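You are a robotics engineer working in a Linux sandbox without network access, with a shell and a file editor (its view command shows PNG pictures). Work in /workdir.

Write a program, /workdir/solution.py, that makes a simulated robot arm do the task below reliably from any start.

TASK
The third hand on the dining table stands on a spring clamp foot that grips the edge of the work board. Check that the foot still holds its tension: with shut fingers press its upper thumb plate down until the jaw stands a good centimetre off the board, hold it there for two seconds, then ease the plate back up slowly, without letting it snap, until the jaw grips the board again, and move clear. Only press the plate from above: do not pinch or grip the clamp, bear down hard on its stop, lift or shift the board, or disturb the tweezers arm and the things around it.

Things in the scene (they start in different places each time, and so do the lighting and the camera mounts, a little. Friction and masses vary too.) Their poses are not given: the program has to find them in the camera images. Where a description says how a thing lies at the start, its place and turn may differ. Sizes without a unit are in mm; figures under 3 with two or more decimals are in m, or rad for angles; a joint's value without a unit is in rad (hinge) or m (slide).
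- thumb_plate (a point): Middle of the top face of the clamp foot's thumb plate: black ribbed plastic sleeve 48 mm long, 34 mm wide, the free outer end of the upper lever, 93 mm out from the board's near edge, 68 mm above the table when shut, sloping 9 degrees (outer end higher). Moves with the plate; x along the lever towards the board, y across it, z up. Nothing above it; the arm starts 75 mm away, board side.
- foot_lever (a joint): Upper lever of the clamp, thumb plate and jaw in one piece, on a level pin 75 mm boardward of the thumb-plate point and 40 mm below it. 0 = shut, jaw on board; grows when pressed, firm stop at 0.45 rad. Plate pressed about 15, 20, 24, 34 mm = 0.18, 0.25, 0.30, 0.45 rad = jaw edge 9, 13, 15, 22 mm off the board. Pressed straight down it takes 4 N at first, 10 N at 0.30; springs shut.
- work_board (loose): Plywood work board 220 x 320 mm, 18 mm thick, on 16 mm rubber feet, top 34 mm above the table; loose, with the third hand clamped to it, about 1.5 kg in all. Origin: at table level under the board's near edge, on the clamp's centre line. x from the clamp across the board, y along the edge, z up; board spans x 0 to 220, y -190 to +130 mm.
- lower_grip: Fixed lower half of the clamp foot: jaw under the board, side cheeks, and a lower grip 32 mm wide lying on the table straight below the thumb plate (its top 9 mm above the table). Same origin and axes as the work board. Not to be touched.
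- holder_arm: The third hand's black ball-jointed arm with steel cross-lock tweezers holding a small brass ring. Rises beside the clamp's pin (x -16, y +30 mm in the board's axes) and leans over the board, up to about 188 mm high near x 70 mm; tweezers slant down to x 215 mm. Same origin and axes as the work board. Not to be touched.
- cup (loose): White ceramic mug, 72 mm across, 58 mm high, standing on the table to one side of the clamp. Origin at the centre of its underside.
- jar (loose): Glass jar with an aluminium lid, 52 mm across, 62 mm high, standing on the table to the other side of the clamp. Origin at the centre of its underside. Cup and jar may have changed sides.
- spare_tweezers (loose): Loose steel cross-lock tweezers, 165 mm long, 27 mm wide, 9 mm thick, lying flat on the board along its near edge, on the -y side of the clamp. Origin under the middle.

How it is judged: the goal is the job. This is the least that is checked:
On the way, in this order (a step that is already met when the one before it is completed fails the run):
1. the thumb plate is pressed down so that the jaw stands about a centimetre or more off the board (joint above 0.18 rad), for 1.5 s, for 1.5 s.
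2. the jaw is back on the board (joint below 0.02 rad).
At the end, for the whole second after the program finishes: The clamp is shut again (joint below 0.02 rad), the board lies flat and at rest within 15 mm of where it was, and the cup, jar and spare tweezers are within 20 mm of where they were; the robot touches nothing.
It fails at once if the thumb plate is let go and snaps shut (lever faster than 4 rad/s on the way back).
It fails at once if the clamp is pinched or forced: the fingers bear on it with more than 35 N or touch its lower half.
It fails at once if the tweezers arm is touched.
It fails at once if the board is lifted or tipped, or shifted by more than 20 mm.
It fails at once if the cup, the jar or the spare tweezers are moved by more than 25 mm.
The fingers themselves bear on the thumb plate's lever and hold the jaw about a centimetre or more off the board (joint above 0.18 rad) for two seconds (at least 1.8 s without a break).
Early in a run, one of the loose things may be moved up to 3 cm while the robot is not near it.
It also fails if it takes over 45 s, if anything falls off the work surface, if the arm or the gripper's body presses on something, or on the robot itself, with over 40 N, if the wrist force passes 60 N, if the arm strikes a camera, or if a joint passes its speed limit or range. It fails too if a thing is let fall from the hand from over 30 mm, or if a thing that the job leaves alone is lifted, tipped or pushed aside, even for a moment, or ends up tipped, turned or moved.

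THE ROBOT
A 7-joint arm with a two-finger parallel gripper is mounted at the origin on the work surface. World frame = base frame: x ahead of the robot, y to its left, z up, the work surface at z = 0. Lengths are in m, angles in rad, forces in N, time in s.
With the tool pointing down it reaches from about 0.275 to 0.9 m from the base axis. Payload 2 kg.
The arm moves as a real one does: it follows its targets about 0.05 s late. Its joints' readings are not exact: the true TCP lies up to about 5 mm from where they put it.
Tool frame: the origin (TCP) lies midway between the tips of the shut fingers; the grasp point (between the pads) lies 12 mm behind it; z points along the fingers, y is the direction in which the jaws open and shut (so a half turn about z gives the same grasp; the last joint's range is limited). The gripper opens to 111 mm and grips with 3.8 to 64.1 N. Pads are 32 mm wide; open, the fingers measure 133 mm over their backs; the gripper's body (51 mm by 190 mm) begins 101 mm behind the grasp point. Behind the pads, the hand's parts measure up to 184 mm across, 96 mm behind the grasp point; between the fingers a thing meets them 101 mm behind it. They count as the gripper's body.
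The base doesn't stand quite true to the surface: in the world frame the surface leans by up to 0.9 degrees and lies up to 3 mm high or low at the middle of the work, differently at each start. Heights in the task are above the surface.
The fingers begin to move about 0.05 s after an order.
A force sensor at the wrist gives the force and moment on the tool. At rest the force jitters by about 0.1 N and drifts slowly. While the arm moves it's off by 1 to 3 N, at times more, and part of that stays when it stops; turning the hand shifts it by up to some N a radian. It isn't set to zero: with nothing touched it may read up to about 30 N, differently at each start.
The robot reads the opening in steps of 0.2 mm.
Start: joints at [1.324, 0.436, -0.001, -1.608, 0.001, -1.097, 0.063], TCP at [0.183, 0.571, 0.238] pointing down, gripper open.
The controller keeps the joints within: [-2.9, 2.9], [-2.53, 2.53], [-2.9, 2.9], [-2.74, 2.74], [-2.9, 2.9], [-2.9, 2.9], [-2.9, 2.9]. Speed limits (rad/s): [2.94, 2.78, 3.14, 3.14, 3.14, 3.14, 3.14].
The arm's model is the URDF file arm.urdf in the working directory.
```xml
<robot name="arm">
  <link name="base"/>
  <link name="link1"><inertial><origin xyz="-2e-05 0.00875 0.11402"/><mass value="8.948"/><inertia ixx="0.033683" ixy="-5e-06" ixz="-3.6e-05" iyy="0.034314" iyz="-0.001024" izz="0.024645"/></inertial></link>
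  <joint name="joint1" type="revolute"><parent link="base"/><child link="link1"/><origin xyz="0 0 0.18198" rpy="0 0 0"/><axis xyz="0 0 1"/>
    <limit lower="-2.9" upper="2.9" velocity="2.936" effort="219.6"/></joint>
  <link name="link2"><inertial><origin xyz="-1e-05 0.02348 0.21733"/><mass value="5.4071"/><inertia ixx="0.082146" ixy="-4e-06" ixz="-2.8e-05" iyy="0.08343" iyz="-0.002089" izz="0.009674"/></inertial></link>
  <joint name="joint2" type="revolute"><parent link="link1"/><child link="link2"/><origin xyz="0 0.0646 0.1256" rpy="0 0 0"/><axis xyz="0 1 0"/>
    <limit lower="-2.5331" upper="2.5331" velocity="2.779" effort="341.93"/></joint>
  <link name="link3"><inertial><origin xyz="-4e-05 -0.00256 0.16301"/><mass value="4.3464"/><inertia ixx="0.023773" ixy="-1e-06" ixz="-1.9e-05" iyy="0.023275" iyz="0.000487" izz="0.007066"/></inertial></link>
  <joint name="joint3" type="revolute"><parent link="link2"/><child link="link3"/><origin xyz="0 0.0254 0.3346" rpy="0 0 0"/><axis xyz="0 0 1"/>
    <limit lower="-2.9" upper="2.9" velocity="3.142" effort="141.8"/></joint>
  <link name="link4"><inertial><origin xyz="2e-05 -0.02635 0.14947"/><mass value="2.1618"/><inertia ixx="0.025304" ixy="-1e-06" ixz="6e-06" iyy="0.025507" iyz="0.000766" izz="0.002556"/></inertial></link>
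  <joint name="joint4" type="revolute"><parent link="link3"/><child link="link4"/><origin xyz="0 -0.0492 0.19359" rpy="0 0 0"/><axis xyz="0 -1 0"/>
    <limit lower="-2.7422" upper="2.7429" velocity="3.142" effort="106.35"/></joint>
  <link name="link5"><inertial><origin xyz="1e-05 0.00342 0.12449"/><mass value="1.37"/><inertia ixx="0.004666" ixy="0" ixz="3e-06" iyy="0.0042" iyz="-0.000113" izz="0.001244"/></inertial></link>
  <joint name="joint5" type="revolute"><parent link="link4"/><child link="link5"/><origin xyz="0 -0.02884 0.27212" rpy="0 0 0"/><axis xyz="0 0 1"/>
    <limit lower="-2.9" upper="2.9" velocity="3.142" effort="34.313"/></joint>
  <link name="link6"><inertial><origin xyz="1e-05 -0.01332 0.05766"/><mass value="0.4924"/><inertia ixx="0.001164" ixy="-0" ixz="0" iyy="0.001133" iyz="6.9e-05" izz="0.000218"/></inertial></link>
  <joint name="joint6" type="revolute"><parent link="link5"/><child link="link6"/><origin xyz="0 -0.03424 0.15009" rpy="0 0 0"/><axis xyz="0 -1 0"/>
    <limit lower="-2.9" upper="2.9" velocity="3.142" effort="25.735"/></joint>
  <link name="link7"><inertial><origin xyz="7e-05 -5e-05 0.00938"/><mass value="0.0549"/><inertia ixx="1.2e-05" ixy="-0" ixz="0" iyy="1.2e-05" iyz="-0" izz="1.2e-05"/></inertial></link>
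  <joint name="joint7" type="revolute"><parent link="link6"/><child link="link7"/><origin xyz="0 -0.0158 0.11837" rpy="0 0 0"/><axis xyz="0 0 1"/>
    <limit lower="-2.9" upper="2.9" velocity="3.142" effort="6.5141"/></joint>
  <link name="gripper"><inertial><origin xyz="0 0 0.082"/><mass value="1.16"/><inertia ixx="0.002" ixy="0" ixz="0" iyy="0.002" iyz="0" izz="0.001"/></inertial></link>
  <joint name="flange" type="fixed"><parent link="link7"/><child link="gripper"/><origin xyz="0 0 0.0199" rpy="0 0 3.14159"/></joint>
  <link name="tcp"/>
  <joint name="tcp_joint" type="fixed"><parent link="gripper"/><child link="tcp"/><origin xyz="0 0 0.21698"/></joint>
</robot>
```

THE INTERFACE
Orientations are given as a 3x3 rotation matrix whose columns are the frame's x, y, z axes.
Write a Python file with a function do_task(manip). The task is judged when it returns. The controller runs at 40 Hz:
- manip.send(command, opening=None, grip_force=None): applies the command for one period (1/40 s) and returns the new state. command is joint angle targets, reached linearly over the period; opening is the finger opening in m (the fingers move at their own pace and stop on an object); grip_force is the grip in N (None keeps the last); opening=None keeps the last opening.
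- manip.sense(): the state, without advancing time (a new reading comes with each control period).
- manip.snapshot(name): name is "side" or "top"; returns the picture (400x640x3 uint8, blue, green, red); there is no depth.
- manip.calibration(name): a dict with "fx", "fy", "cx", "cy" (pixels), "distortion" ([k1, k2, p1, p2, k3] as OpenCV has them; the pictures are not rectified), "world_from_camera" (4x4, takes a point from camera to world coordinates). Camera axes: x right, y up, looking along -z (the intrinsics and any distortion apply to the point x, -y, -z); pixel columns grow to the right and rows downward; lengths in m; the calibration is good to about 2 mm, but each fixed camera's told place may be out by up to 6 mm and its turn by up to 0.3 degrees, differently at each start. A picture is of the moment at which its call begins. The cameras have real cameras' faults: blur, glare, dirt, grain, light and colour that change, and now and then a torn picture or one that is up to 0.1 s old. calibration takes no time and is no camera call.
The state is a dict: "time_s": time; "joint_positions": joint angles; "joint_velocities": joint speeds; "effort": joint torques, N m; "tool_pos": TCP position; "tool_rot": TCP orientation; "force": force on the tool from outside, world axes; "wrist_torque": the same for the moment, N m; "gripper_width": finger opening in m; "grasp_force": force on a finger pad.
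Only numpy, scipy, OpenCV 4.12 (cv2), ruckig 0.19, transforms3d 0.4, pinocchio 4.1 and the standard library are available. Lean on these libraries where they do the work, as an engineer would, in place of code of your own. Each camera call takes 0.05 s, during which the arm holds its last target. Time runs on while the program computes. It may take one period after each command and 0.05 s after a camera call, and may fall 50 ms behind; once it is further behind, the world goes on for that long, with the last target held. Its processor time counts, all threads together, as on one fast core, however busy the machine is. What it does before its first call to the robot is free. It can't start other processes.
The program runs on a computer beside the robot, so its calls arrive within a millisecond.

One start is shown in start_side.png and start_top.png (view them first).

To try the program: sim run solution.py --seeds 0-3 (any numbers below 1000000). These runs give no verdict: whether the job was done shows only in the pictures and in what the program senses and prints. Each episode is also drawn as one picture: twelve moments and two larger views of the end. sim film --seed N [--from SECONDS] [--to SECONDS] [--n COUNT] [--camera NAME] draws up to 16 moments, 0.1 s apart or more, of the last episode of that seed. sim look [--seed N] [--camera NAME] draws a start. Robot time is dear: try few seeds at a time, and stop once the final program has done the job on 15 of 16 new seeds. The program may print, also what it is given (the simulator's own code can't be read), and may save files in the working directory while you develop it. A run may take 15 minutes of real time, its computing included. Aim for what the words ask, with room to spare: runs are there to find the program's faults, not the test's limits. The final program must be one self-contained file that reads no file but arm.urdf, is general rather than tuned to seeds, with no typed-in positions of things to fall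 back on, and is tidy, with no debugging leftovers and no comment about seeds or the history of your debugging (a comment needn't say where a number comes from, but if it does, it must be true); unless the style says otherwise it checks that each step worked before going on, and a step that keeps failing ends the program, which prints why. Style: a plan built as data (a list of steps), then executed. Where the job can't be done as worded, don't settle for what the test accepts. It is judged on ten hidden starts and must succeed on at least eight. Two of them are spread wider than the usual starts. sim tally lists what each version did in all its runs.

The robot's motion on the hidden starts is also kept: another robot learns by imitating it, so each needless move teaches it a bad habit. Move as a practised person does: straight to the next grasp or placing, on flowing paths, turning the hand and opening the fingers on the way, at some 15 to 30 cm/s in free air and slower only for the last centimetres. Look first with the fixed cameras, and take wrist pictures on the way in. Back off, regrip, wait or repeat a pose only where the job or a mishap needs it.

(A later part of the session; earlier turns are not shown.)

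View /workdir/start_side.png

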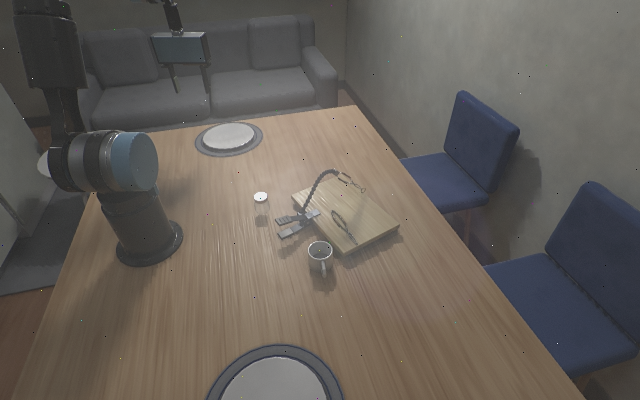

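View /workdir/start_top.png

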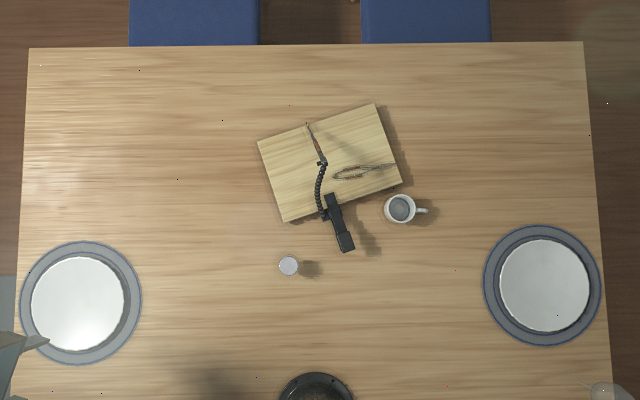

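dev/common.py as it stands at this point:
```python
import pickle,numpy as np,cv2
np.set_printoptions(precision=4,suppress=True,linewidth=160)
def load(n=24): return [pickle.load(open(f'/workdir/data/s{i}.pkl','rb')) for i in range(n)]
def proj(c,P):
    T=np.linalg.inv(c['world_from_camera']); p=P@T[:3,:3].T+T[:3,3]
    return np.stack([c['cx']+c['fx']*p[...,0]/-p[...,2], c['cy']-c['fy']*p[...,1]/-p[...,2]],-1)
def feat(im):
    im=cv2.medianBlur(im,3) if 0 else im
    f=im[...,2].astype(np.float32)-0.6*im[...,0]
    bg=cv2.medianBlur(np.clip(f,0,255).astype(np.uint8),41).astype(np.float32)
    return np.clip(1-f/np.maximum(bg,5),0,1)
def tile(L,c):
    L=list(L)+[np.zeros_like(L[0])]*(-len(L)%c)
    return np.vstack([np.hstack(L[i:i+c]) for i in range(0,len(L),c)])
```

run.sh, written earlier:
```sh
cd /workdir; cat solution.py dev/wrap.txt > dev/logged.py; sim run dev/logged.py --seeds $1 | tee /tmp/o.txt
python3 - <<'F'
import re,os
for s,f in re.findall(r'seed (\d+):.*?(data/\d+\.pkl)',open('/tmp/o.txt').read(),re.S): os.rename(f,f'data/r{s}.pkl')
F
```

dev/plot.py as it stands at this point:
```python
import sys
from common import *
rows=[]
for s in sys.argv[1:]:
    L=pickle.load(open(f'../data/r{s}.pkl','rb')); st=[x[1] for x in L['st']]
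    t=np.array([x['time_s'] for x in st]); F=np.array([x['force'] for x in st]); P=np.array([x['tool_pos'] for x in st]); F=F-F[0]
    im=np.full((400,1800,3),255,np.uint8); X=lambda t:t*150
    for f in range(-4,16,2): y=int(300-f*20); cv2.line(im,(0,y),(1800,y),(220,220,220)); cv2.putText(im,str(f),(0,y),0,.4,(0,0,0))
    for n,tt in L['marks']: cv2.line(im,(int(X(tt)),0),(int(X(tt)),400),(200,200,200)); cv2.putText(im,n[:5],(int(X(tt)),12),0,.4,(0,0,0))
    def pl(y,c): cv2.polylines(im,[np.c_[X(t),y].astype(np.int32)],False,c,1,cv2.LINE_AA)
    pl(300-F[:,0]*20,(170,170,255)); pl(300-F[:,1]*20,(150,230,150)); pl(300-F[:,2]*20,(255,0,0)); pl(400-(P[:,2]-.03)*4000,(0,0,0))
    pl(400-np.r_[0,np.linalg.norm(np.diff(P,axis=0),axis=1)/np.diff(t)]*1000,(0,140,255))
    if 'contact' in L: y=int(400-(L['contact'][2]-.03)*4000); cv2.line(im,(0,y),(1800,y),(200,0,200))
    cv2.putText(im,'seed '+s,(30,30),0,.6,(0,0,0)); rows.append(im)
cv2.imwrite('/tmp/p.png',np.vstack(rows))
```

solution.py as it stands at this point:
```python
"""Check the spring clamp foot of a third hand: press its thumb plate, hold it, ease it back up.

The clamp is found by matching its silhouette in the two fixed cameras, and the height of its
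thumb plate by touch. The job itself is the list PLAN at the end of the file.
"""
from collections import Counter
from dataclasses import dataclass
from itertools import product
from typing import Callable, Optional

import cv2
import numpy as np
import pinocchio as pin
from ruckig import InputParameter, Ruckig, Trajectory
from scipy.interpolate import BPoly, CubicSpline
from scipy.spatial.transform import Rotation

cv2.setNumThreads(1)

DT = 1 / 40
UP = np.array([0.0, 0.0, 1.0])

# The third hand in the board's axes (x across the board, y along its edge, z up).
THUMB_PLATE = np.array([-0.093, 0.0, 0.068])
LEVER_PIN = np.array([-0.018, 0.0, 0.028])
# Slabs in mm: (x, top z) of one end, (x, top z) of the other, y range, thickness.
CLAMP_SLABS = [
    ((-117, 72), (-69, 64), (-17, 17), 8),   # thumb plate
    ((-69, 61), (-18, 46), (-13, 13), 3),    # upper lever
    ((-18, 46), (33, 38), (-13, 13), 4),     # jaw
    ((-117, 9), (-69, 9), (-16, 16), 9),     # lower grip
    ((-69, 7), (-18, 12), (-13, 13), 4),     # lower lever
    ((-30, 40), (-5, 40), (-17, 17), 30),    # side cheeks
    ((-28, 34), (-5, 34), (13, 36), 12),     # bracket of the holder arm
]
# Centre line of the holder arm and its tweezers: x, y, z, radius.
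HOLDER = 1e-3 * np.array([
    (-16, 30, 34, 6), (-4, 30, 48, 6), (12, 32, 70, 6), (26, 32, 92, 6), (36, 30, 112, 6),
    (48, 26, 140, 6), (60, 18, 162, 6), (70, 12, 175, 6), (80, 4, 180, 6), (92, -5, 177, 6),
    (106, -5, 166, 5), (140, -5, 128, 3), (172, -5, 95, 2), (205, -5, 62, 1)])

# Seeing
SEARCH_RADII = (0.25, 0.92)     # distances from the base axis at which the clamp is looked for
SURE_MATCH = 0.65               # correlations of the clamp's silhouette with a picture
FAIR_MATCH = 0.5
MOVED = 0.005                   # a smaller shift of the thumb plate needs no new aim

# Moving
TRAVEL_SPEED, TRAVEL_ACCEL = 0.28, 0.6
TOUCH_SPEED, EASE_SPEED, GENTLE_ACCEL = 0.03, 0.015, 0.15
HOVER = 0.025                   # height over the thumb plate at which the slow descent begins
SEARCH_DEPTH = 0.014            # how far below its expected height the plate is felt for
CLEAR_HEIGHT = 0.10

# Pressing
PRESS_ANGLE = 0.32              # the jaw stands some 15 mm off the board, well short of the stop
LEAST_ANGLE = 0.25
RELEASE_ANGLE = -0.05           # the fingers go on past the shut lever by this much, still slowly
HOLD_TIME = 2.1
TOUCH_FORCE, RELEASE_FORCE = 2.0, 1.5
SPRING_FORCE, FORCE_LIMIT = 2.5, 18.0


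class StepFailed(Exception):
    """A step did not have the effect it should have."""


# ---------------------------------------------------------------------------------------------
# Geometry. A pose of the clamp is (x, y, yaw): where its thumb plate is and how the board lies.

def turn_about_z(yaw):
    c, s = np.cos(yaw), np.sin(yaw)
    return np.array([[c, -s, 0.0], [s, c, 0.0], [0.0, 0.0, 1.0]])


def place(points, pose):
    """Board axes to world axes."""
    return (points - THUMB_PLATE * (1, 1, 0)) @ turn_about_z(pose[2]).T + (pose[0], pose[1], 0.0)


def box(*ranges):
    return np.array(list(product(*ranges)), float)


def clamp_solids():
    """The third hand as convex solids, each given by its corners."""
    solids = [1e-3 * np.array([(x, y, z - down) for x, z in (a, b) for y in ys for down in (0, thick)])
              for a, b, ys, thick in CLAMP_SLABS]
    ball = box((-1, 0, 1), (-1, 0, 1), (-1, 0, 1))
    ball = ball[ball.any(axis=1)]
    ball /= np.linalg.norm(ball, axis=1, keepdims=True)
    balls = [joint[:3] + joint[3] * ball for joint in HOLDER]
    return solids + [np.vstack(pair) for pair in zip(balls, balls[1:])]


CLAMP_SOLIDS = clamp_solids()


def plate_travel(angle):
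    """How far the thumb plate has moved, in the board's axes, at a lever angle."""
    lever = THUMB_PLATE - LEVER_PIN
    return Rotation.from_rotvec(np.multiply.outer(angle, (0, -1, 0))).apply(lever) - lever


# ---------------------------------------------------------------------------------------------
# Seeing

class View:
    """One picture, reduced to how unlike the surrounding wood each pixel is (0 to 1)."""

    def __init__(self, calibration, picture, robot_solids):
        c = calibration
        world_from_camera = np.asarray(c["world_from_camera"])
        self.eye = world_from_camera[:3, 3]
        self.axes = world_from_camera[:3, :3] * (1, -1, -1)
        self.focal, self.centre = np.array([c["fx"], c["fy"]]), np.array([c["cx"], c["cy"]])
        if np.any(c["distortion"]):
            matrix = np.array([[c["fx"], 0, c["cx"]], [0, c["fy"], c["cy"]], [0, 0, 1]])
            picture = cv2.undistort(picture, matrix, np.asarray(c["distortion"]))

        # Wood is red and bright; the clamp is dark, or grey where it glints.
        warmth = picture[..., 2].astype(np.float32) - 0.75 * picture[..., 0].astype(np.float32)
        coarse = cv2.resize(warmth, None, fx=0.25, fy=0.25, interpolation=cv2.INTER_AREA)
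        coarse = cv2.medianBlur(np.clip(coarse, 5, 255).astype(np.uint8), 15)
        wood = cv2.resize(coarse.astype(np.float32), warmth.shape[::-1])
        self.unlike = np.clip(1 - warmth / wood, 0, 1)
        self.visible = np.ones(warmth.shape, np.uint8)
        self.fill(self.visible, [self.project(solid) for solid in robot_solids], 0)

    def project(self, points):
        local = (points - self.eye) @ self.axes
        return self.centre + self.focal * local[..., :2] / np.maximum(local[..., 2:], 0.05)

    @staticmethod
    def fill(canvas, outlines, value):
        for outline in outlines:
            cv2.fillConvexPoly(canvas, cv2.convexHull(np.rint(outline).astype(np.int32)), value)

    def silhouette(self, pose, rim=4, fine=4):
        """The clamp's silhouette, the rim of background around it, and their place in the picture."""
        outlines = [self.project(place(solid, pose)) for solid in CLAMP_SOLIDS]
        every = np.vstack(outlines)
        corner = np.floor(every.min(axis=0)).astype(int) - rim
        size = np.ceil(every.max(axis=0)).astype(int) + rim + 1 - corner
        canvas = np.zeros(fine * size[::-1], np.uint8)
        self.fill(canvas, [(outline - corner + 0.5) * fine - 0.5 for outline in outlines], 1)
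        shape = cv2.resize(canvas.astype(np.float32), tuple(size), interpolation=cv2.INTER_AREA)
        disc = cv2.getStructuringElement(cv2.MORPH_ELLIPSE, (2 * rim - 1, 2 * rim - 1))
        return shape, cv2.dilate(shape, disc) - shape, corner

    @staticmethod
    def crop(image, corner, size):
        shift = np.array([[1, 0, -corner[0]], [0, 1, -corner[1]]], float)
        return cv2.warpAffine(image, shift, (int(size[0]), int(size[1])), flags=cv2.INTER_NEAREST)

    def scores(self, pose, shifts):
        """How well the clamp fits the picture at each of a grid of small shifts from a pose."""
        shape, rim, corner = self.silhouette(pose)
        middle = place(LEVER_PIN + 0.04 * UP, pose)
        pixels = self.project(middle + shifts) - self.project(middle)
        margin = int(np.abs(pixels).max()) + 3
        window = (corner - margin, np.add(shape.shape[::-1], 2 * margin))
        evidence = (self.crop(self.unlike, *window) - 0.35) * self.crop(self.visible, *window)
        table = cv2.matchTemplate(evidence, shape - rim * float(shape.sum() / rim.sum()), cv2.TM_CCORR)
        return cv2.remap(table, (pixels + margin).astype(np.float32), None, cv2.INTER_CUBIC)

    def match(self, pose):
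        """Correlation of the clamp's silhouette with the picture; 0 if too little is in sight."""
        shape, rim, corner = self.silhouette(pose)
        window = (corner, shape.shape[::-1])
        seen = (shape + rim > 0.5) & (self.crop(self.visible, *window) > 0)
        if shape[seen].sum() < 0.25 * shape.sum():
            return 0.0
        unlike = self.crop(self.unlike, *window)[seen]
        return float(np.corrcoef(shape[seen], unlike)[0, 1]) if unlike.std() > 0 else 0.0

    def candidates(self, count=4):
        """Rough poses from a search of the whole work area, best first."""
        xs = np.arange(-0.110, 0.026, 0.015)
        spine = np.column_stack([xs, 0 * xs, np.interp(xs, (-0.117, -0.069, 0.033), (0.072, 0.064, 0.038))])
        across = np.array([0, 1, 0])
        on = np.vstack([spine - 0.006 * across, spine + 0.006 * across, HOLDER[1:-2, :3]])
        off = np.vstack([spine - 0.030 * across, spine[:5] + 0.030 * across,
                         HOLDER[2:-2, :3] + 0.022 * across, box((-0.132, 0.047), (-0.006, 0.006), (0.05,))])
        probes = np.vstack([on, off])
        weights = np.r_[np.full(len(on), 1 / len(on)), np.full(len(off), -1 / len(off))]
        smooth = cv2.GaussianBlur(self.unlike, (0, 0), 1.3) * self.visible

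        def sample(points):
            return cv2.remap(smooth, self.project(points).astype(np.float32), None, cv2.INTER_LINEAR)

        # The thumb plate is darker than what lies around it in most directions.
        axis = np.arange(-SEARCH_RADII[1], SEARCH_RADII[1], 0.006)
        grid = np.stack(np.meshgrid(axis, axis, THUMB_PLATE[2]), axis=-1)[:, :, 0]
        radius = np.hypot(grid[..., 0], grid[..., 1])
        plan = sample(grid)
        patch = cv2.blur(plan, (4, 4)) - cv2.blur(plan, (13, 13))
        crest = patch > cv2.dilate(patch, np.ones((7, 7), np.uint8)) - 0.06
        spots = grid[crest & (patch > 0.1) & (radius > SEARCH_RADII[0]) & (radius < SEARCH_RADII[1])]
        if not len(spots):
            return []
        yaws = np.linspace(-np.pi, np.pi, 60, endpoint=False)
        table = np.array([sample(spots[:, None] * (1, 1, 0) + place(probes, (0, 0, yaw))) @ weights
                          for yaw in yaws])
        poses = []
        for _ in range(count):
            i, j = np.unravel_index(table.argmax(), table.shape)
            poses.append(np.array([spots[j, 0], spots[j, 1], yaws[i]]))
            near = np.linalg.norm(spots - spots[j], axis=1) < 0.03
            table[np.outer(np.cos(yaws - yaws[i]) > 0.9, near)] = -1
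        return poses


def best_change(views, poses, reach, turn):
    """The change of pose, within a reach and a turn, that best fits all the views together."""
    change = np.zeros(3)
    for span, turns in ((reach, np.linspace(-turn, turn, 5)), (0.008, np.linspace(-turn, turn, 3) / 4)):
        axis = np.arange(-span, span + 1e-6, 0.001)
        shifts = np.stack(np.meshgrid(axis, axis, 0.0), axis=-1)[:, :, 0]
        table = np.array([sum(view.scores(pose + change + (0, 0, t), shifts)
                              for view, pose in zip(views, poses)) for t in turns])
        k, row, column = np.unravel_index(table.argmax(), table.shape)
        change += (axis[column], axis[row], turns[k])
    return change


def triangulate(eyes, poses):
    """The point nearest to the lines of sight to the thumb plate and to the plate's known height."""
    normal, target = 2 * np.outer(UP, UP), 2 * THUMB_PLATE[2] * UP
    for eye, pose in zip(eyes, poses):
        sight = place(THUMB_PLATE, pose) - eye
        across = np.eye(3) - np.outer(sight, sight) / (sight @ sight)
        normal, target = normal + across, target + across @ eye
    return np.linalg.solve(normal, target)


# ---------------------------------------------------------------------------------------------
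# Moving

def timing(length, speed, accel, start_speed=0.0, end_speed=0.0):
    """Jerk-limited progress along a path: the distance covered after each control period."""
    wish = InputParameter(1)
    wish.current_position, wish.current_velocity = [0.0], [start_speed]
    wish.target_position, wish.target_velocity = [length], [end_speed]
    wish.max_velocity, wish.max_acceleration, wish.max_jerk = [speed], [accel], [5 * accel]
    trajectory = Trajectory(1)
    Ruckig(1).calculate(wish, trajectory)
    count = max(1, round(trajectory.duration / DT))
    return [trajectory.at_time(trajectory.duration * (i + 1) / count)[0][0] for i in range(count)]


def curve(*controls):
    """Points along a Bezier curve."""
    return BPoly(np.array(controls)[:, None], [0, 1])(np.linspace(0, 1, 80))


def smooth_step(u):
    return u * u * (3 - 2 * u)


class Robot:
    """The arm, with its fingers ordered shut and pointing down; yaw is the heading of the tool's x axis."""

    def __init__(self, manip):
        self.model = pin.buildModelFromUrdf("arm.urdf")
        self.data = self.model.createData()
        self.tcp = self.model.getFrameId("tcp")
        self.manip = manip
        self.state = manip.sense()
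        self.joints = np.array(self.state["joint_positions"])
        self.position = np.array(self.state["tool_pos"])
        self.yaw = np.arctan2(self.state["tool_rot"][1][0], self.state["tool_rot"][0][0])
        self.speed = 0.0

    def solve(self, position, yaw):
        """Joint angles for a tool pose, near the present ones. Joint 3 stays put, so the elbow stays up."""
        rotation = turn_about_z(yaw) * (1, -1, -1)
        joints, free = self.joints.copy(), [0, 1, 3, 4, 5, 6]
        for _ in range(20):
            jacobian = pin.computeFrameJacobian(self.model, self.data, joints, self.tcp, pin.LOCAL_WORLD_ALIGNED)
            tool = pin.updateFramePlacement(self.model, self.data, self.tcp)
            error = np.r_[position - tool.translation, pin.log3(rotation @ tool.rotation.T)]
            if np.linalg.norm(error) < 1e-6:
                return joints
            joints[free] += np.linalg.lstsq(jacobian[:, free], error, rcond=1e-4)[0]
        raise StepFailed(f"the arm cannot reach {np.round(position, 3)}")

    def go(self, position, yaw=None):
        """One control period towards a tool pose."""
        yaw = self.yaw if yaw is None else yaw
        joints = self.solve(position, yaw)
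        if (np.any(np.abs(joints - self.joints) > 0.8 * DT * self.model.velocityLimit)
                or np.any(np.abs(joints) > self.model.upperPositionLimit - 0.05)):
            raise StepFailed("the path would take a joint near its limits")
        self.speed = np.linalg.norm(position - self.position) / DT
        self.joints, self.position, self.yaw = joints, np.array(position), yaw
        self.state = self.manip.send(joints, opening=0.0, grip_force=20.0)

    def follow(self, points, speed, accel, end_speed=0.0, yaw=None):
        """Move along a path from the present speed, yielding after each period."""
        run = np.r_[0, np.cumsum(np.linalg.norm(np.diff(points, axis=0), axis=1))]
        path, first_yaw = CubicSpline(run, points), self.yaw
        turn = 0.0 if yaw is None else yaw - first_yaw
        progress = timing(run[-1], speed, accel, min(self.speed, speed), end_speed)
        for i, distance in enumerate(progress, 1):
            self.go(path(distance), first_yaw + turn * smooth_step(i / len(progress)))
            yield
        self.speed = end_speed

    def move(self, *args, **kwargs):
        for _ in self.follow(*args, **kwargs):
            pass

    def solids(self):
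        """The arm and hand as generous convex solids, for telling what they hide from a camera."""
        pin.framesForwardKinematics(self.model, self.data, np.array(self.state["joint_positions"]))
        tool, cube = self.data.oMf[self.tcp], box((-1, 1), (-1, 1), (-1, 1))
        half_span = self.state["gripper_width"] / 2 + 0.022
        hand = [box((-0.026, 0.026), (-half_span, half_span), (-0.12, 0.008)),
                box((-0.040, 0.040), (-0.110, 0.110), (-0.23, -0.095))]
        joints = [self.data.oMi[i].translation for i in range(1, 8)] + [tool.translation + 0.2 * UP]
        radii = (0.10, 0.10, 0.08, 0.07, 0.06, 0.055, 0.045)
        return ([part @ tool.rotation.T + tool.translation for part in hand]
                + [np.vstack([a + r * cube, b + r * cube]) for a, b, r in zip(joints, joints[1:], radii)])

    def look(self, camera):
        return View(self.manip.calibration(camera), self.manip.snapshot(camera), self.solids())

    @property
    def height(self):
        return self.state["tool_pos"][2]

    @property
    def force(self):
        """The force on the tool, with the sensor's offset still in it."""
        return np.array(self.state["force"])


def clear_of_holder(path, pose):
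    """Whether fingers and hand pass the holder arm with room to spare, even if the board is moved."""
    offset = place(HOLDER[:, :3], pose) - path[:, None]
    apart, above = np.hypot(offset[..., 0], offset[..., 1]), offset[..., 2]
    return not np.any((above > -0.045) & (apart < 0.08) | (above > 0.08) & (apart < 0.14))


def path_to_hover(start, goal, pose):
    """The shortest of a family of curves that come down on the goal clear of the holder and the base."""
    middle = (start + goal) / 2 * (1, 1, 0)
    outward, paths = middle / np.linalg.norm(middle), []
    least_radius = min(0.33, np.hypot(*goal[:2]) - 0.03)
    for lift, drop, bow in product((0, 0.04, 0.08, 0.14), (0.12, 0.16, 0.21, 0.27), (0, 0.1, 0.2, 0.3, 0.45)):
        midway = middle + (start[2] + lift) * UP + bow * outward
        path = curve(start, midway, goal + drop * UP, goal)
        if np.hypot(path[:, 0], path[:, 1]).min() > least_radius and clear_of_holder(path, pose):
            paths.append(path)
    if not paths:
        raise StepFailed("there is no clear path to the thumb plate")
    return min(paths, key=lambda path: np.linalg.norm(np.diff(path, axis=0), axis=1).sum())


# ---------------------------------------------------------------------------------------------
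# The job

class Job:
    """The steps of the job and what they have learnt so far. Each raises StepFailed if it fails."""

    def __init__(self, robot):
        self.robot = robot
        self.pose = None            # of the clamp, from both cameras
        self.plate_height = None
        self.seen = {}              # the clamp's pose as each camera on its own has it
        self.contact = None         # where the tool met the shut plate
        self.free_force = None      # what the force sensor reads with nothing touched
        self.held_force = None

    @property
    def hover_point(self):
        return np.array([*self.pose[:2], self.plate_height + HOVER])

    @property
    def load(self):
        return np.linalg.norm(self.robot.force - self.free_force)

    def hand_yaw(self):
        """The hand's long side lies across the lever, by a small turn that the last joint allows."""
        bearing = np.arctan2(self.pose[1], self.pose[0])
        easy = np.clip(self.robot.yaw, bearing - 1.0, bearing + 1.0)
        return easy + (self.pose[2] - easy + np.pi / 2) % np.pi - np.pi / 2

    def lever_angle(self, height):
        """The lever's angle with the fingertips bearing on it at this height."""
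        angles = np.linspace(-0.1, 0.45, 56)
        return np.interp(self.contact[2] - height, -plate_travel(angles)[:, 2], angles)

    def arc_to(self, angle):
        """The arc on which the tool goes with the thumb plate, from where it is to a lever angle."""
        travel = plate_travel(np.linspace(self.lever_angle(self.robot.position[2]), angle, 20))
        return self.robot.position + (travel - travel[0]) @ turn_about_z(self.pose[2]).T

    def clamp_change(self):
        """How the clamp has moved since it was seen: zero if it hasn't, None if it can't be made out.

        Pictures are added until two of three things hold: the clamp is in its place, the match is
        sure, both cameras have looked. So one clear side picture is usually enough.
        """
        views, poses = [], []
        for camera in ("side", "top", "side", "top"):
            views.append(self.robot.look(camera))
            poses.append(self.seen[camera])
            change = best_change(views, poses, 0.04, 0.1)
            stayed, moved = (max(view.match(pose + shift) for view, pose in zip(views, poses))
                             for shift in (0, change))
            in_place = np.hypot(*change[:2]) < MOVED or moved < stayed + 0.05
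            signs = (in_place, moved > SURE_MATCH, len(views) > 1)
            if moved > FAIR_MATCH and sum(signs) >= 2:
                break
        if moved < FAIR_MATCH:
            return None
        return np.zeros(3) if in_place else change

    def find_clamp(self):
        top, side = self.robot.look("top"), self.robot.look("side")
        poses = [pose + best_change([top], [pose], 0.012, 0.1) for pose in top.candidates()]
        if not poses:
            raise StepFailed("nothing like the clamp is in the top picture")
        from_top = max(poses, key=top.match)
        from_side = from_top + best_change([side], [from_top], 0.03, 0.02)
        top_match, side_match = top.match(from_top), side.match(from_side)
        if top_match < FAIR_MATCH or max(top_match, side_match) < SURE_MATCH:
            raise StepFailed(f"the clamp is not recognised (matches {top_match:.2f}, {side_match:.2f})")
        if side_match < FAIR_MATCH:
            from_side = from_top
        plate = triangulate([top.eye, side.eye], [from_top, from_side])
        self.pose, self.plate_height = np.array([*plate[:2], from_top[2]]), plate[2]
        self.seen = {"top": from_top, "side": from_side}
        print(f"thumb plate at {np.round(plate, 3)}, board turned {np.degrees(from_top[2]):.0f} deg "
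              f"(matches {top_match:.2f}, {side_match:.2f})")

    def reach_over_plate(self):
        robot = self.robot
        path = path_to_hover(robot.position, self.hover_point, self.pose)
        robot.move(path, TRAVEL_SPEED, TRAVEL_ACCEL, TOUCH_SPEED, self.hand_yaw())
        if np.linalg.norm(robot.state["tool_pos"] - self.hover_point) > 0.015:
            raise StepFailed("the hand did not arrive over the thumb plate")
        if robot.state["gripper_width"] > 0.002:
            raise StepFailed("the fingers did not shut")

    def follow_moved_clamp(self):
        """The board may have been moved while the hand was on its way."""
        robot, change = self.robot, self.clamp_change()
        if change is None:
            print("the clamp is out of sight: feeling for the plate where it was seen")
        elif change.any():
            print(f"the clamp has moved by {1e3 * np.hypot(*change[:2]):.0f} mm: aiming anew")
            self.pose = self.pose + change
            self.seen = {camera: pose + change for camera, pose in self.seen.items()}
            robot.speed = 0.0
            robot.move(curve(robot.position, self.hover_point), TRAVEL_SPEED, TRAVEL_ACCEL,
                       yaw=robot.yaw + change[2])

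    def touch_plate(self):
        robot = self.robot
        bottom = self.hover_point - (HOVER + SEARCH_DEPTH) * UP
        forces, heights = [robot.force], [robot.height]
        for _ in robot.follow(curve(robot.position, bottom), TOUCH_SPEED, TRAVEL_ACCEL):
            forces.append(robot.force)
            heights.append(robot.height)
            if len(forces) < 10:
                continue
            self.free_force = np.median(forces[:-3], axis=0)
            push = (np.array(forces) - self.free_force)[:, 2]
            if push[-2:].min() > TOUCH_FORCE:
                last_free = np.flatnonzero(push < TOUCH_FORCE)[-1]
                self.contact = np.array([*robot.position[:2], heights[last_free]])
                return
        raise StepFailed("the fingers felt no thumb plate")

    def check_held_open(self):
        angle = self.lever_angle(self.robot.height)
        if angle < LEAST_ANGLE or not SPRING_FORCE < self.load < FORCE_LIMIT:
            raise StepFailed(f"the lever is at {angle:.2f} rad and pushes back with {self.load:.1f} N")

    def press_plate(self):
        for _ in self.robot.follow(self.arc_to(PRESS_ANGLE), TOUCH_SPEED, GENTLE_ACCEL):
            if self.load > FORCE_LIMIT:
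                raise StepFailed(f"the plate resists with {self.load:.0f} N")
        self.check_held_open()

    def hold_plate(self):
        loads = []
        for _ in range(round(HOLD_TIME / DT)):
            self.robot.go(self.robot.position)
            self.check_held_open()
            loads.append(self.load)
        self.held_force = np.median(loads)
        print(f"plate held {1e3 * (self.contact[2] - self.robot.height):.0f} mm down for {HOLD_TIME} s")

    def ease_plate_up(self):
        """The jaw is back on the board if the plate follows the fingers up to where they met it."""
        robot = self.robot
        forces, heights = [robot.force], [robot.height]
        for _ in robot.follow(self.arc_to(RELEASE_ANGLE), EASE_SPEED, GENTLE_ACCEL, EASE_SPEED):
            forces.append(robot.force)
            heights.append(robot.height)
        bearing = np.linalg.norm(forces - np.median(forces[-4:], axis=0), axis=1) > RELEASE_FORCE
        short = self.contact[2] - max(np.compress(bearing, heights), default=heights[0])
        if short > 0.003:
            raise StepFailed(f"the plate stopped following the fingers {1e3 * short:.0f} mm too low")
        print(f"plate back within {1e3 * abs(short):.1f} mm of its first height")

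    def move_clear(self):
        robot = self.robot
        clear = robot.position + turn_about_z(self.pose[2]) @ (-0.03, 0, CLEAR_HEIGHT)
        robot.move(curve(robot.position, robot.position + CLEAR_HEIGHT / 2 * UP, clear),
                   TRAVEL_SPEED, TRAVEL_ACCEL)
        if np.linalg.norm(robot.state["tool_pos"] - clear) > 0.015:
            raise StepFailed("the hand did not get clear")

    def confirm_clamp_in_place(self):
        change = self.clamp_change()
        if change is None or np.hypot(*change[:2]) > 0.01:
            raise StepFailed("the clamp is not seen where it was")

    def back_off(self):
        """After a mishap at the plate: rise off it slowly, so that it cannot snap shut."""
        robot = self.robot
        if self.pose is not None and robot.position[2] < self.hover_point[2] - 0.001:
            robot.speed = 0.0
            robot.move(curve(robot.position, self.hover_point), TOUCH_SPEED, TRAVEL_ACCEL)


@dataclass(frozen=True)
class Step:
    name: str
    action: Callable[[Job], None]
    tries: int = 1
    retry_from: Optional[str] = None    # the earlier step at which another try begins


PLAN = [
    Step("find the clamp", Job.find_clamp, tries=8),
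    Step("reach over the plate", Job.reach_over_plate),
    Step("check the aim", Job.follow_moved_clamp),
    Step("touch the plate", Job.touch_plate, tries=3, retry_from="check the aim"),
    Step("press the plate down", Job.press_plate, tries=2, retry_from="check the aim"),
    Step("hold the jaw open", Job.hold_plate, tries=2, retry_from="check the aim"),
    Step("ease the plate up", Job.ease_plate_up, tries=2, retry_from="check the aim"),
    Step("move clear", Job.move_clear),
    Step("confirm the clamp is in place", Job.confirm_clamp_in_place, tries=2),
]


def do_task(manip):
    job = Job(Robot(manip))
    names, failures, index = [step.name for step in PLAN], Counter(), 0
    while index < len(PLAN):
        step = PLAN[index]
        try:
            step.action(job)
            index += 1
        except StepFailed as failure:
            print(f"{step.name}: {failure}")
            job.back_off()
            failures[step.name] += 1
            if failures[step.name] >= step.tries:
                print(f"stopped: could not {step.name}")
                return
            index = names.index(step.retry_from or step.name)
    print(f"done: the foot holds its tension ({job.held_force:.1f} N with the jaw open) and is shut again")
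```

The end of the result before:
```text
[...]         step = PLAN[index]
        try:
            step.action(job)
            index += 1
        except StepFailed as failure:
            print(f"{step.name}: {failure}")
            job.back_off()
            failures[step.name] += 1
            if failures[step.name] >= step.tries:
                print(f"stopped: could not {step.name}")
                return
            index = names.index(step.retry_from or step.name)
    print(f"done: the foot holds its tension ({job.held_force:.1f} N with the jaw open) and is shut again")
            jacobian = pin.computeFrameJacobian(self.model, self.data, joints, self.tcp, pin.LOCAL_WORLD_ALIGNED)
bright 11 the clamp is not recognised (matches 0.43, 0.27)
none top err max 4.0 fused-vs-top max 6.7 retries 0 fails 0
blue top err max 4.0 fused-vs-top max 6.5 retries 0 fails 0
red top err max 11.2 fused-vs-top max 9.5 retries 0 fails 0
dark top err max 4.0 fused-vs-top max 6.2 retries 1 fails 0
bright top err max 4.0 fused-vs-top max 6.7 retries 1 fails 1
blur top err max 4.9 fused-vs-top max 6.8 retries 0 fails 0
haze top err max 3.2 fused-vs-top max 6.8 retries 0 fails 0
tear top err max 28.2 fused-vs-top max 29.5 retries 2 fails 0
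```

```bash
cd /workdir; python3 - <<'E'
s=open('solution.py').read()
s=s.replace('''            jacobian = pin.computeFrameJacobian(self.model, self.data, joints, self.tcp, pin.LOCAL_WORLD_ALIGNED)
''','''            jacobian = pin.computeFrameJacobian(self.model, self.data, joints, self.tcp,
                                                pin.LOCAL_WORLD_ALIGNED)
''')
open('solution.py','w').write(s)
w=open('dev/wrap.txt').read()
w=w.replace("and INJECT:","and INJECT==1:")
w=w.replace("            if step.name.startswith('hold'):","""            if step.name.startswith('touch') and INJECT>1 and 'did' not in L:
                L['did']=1; job.contact[2]+={2:.008,3:-.012}[INJECT]
            if step.name.startswith('hold'):""")
open('dev/wrap.txt','w').write(w)
import pickle
L=pickle.load(open('data/r1.pkl','rb')); print('shut at',[x[1]['time_s'] for x in L['st'] if x[1]['gripper_width']<.002][0],L['st'][-1][1]['gripper_width'])
E
bash dev/run.sh 16 2; bash dev/run.sh 17 3
```

```text
shut at 0.9083 0.000516
seed 16: ran (18.28 s, 0.26 s of it while the program computed)
  peaks (forces smoothed over 0.04 s; joint_speed as a share of its limit): {'wrist_N': 12.26, 'joint_speed': 0.27}
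  printed:
    thumb plate at [0.551 0.179 0.068], board turned -73 deg (matches 0.87, 0.82)
    plate held 25 mm down for 2.1 s
    ease the plate up: the plate stopped following the fingers 9 mm too low
    plate held 26 mm down for 2.1 s
    plate back within 0.8 mm of its first height
    done: the foot holds its tension (11.5 N with the jaw open) and is shut again
    data/1799214125813296.pkl [('find ', 0.0), ('reach', 0.36), ('check', 3.08), ('touch', 3.13), ('press', 3.91), ('hold ', 4.61), ('ease ', 6.76), ('check', 9.58), ('touch', 9.63), ('press', 10.51), ('hold ', 11.51), ('ease ', 13.66), ('move ', 15.91), ('confi', 16.93)]
seed 16 drawn, picture: /workdir/pics/film_39_16.png
1 run
seed 17: ran (12.67 s, 0.25 s of it while the program computed)
  peaks (forces smoothed over 0.04 s; joint_speed as a share of its limit): {'wrist_N': 7.84, 'joint_speed': 0.24}
  printed:
    thumb plate at [ 0.48  -0.125  0.067], board turned -33 deg (matches 0.90, 0.75)
    plate held 24 mm down for 2.1 s
    plate back within 0.4 mm of its first height
    done: the foot holds its tension (7.9 N with the jaw open) and is shut again
    data/1799214137896952.pkl [('find ', 0.0), ('reach', 0.35), ('check', 3.83), ('touch', 3.88), ('press', 4.65), ('hold ', 6.05), ('ease ', 8.2), ('move ', 10.3), ('confi', 11.32)]
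seed 17 drawn, picture: /workdir/pics/film_40_17.png
1 run
```

```bash
cd /workdir/dev; python3 plot.py 16 17; python3 ang.py 17
```

View /tmp/p.png

View /tmp/a.png

```text
17 ['find  0.00(0.75)', 'check 0.00(0.72)', 'hold  0.42(0.69)', 'confi 0.00(0.74)']
```

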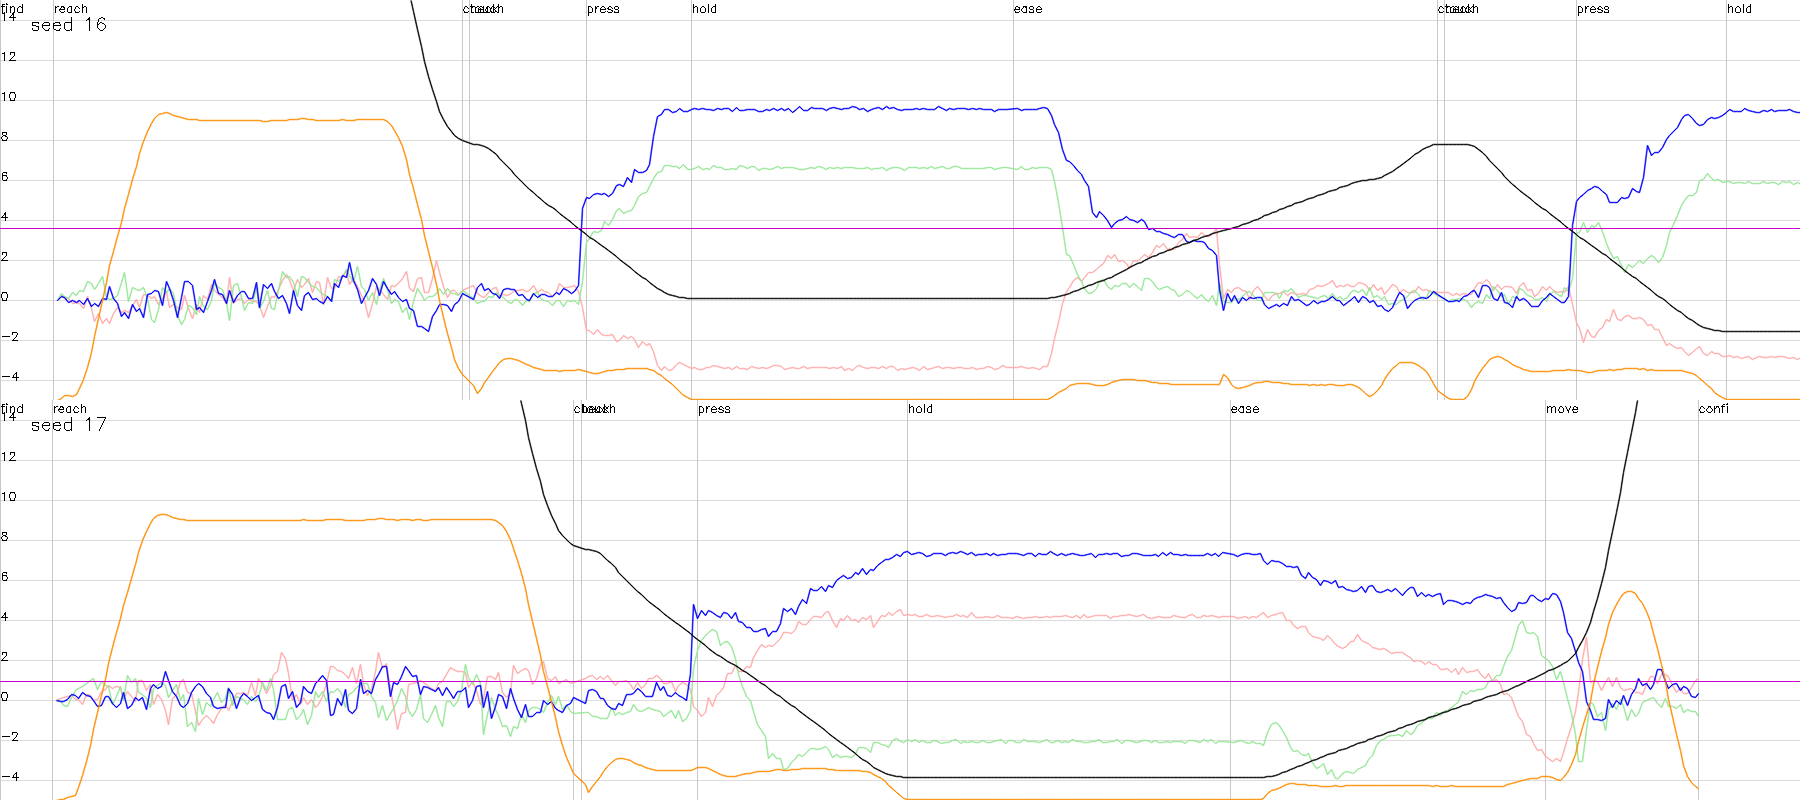

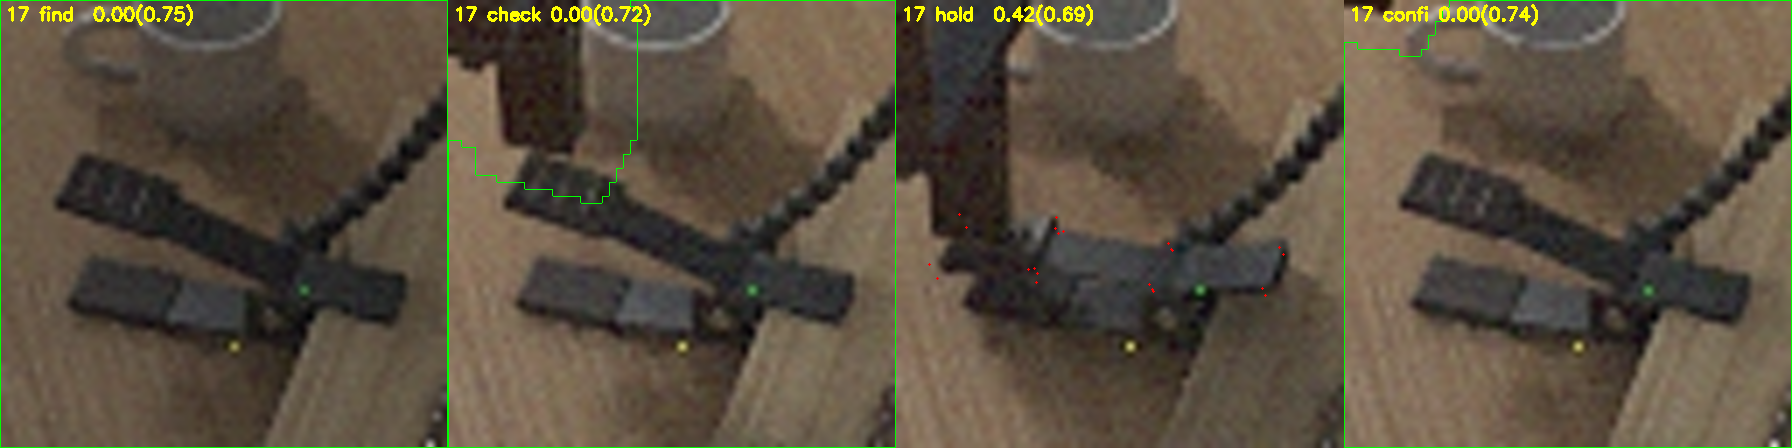

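```bash
cd /workdir; python3 - <<'E'
s=open('solution.py').read()
old=s[s.index("        forces, heights = [robot.force], [robot.height]\n        for _ in robot.follow(self.arc_to(RELEASE_ANGLE)"):s.index("        bearing = np.linalg.norm(forces")]
new='''        forces, heights, loads = [robot.force], [robot.height], [self.load]
        arc = self.arc_to(RELEASE_ANGLE)
        onward = curve(arc[-1], arc[-1] + SEARCH_DEPTH * UP)[10::10]
        for _ in robot.follow(np.vstack([arc, onward]), EASE_SPEED, GENTLE_ACCEL, EASE_SPEED):
            forces.append(robot.force)
            heights.append(robot.height)
            loads.append(self.load)
            if robot.position[2] >= arc[-1, 2] and max(loads[-4:]) < SPRING_FORCE:
                break
'''
s=s.replace(old,new)
s=s.replace('''        if short > 0.003:
            raise StepFailed(f"the plate stopped following the fingers {1e3 * short:.0f} mm too low")
''','''        if short > 0.003:
            raise StepFailed(f"the plate stopped following the fingers {1e3 * short:.0f} mm too low")
''')
s=s.replace('''"""The jaw is back on the board if the plate follows the fingers up to where they met it."""''','''"""Rise slowly until the fingers are free.

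        The jaw is back on the board if the plate has followed them up to where they met it.
        """''')
s=s.replace("# the fingers go on past the shut lever by this much, still slowly","# the fingers go at least this far past the shut lever, still slowly")
open('solution.py','w').write(s)
E
bash dev/run.sh 17 3; cd dev; python3 plot.py 17
cat > t4.py <<'E'
import sys,os; sys.path.insert(0,'/workdir'); from common import *; os.chdir('/workdir')
import solution as S
tiles=[]
for s in map(int,sys.argv[1:]):
    L=pickle.load(open(f'data/r{s}.pkl','rb')); pose=L.get('true',L['seen'])['side']
    n,st,im,_=[p for p in L['pics'] if p[3].startswith('confirm the clamp') and p[0]=='side'][0]
    cz=L['contact'][2]+(.012 if s==17 else 0)
    v=S.View(L['cal']['side'],im,[]); tip=st['tool_pos'].copy(); tip[2]+=.0705-cz
    best=(-9,)
    for t in(.008,.010):
      for dx in np.arange(-.024,.0241,.0015):
        for dy in np.arange(-.024,.0241,.0015):
            o=v.project(S.box((-.016,.016),(-t,t),(-.05,0))@st['tool_rot'].T+tip+(dx,dy,0)); c=v.project(tip).astype(int)-(20,12)
            m=np.zeros((100,160),np.uint8); v.fill(m,[(o-c+.5)*4-.5],1); m=cv2.resize(m.astype(np.float32),(40,25),interpolation=3)
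            k=cv2.dilate(m,np.ones((5,5)))>0; k[:4]=0
            r=np.corrcoef(m[k],v.crop(v.unlike,c,(40,25))[k])[0,1] if k.sum()>20 else -1
            if r>best[0]: best=(r,dx,dy,t)
    e=S.turn_about_z(pose[2]).T@np.r_[L['contact'][:2]+best[1:3]-pose[:2],0]
    print(s,'fit %.2f along %.1f across %.1f mm'%(best[0],e[0]*1e3,e[1]*1e3))
E
python3 t4.py 0 1 2 3 4 5 6 7 8 11 12 13 14 15 16 17
```

View /tmp/p.png

```text
seed 17: ran (13.35 s, 0.25 s of it while the program computed)
  peaks (forces smoothed over 0.04 s; joint_speed as a share of its limit): {'wrist_N': 7.83, 'joint_speed': 0.24}
  printed:
    thumb plate at [ 0.48  -0.125  0.067], board turned -33 deg (matches 0.90, 0.75)
    plate held 24 mm down for 2.1 s
    plate back within 11.9 mm of its first height
    done: the foot holds its tension (7.9 N with the jaw open) and is shut again
    data/1799214183962796.pkl [('find ', 0.0), ('reach', 0.35), ('check', 3.83), ('touch', 3.88), ('press', 4.65), ('hold ', 6.05), ('ease ', 8.2), ('move ', 10.97), ('confi', 12.0)]
seed 17 drawn, picture: /workdir/pics/film_41_17.png
1 run
0 fit 0.96 along 1.1 across 3.2 mm
1 fit 0.61 along -8.7 across 3.4 mm
2 fit 0.97 along -14.4 across 3.9 mm
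3 fit 0.88 along 1.9 across 0.5 mm
4 fit 0.97 along -7.1 across -0.1 mm
5 fit 0.95 along -14.3 across -4.0 mm
6 fit 0.73 along 6.6 across -0.4 mm
7 fit 0.73 along 6.5 across 0.7 mm
8 fit 0.64 along -3.6 across 0.3 mm
11 fit 0.97 along -2.8 across -9.7 mm
12 fit 0.70 along 7.6 across -4.2 mm
13 fit 0.83 along 4.1 across 1.4 mm
14 fit 0.85 along 6.2 across 2.3 mm
15 fit 0.88 along -4.4 across 8.4 mm
16 fit 0.98 along -5.4 across -3.2 mm
17 fit 0.97 along -9.6 across 3.1 mm
```

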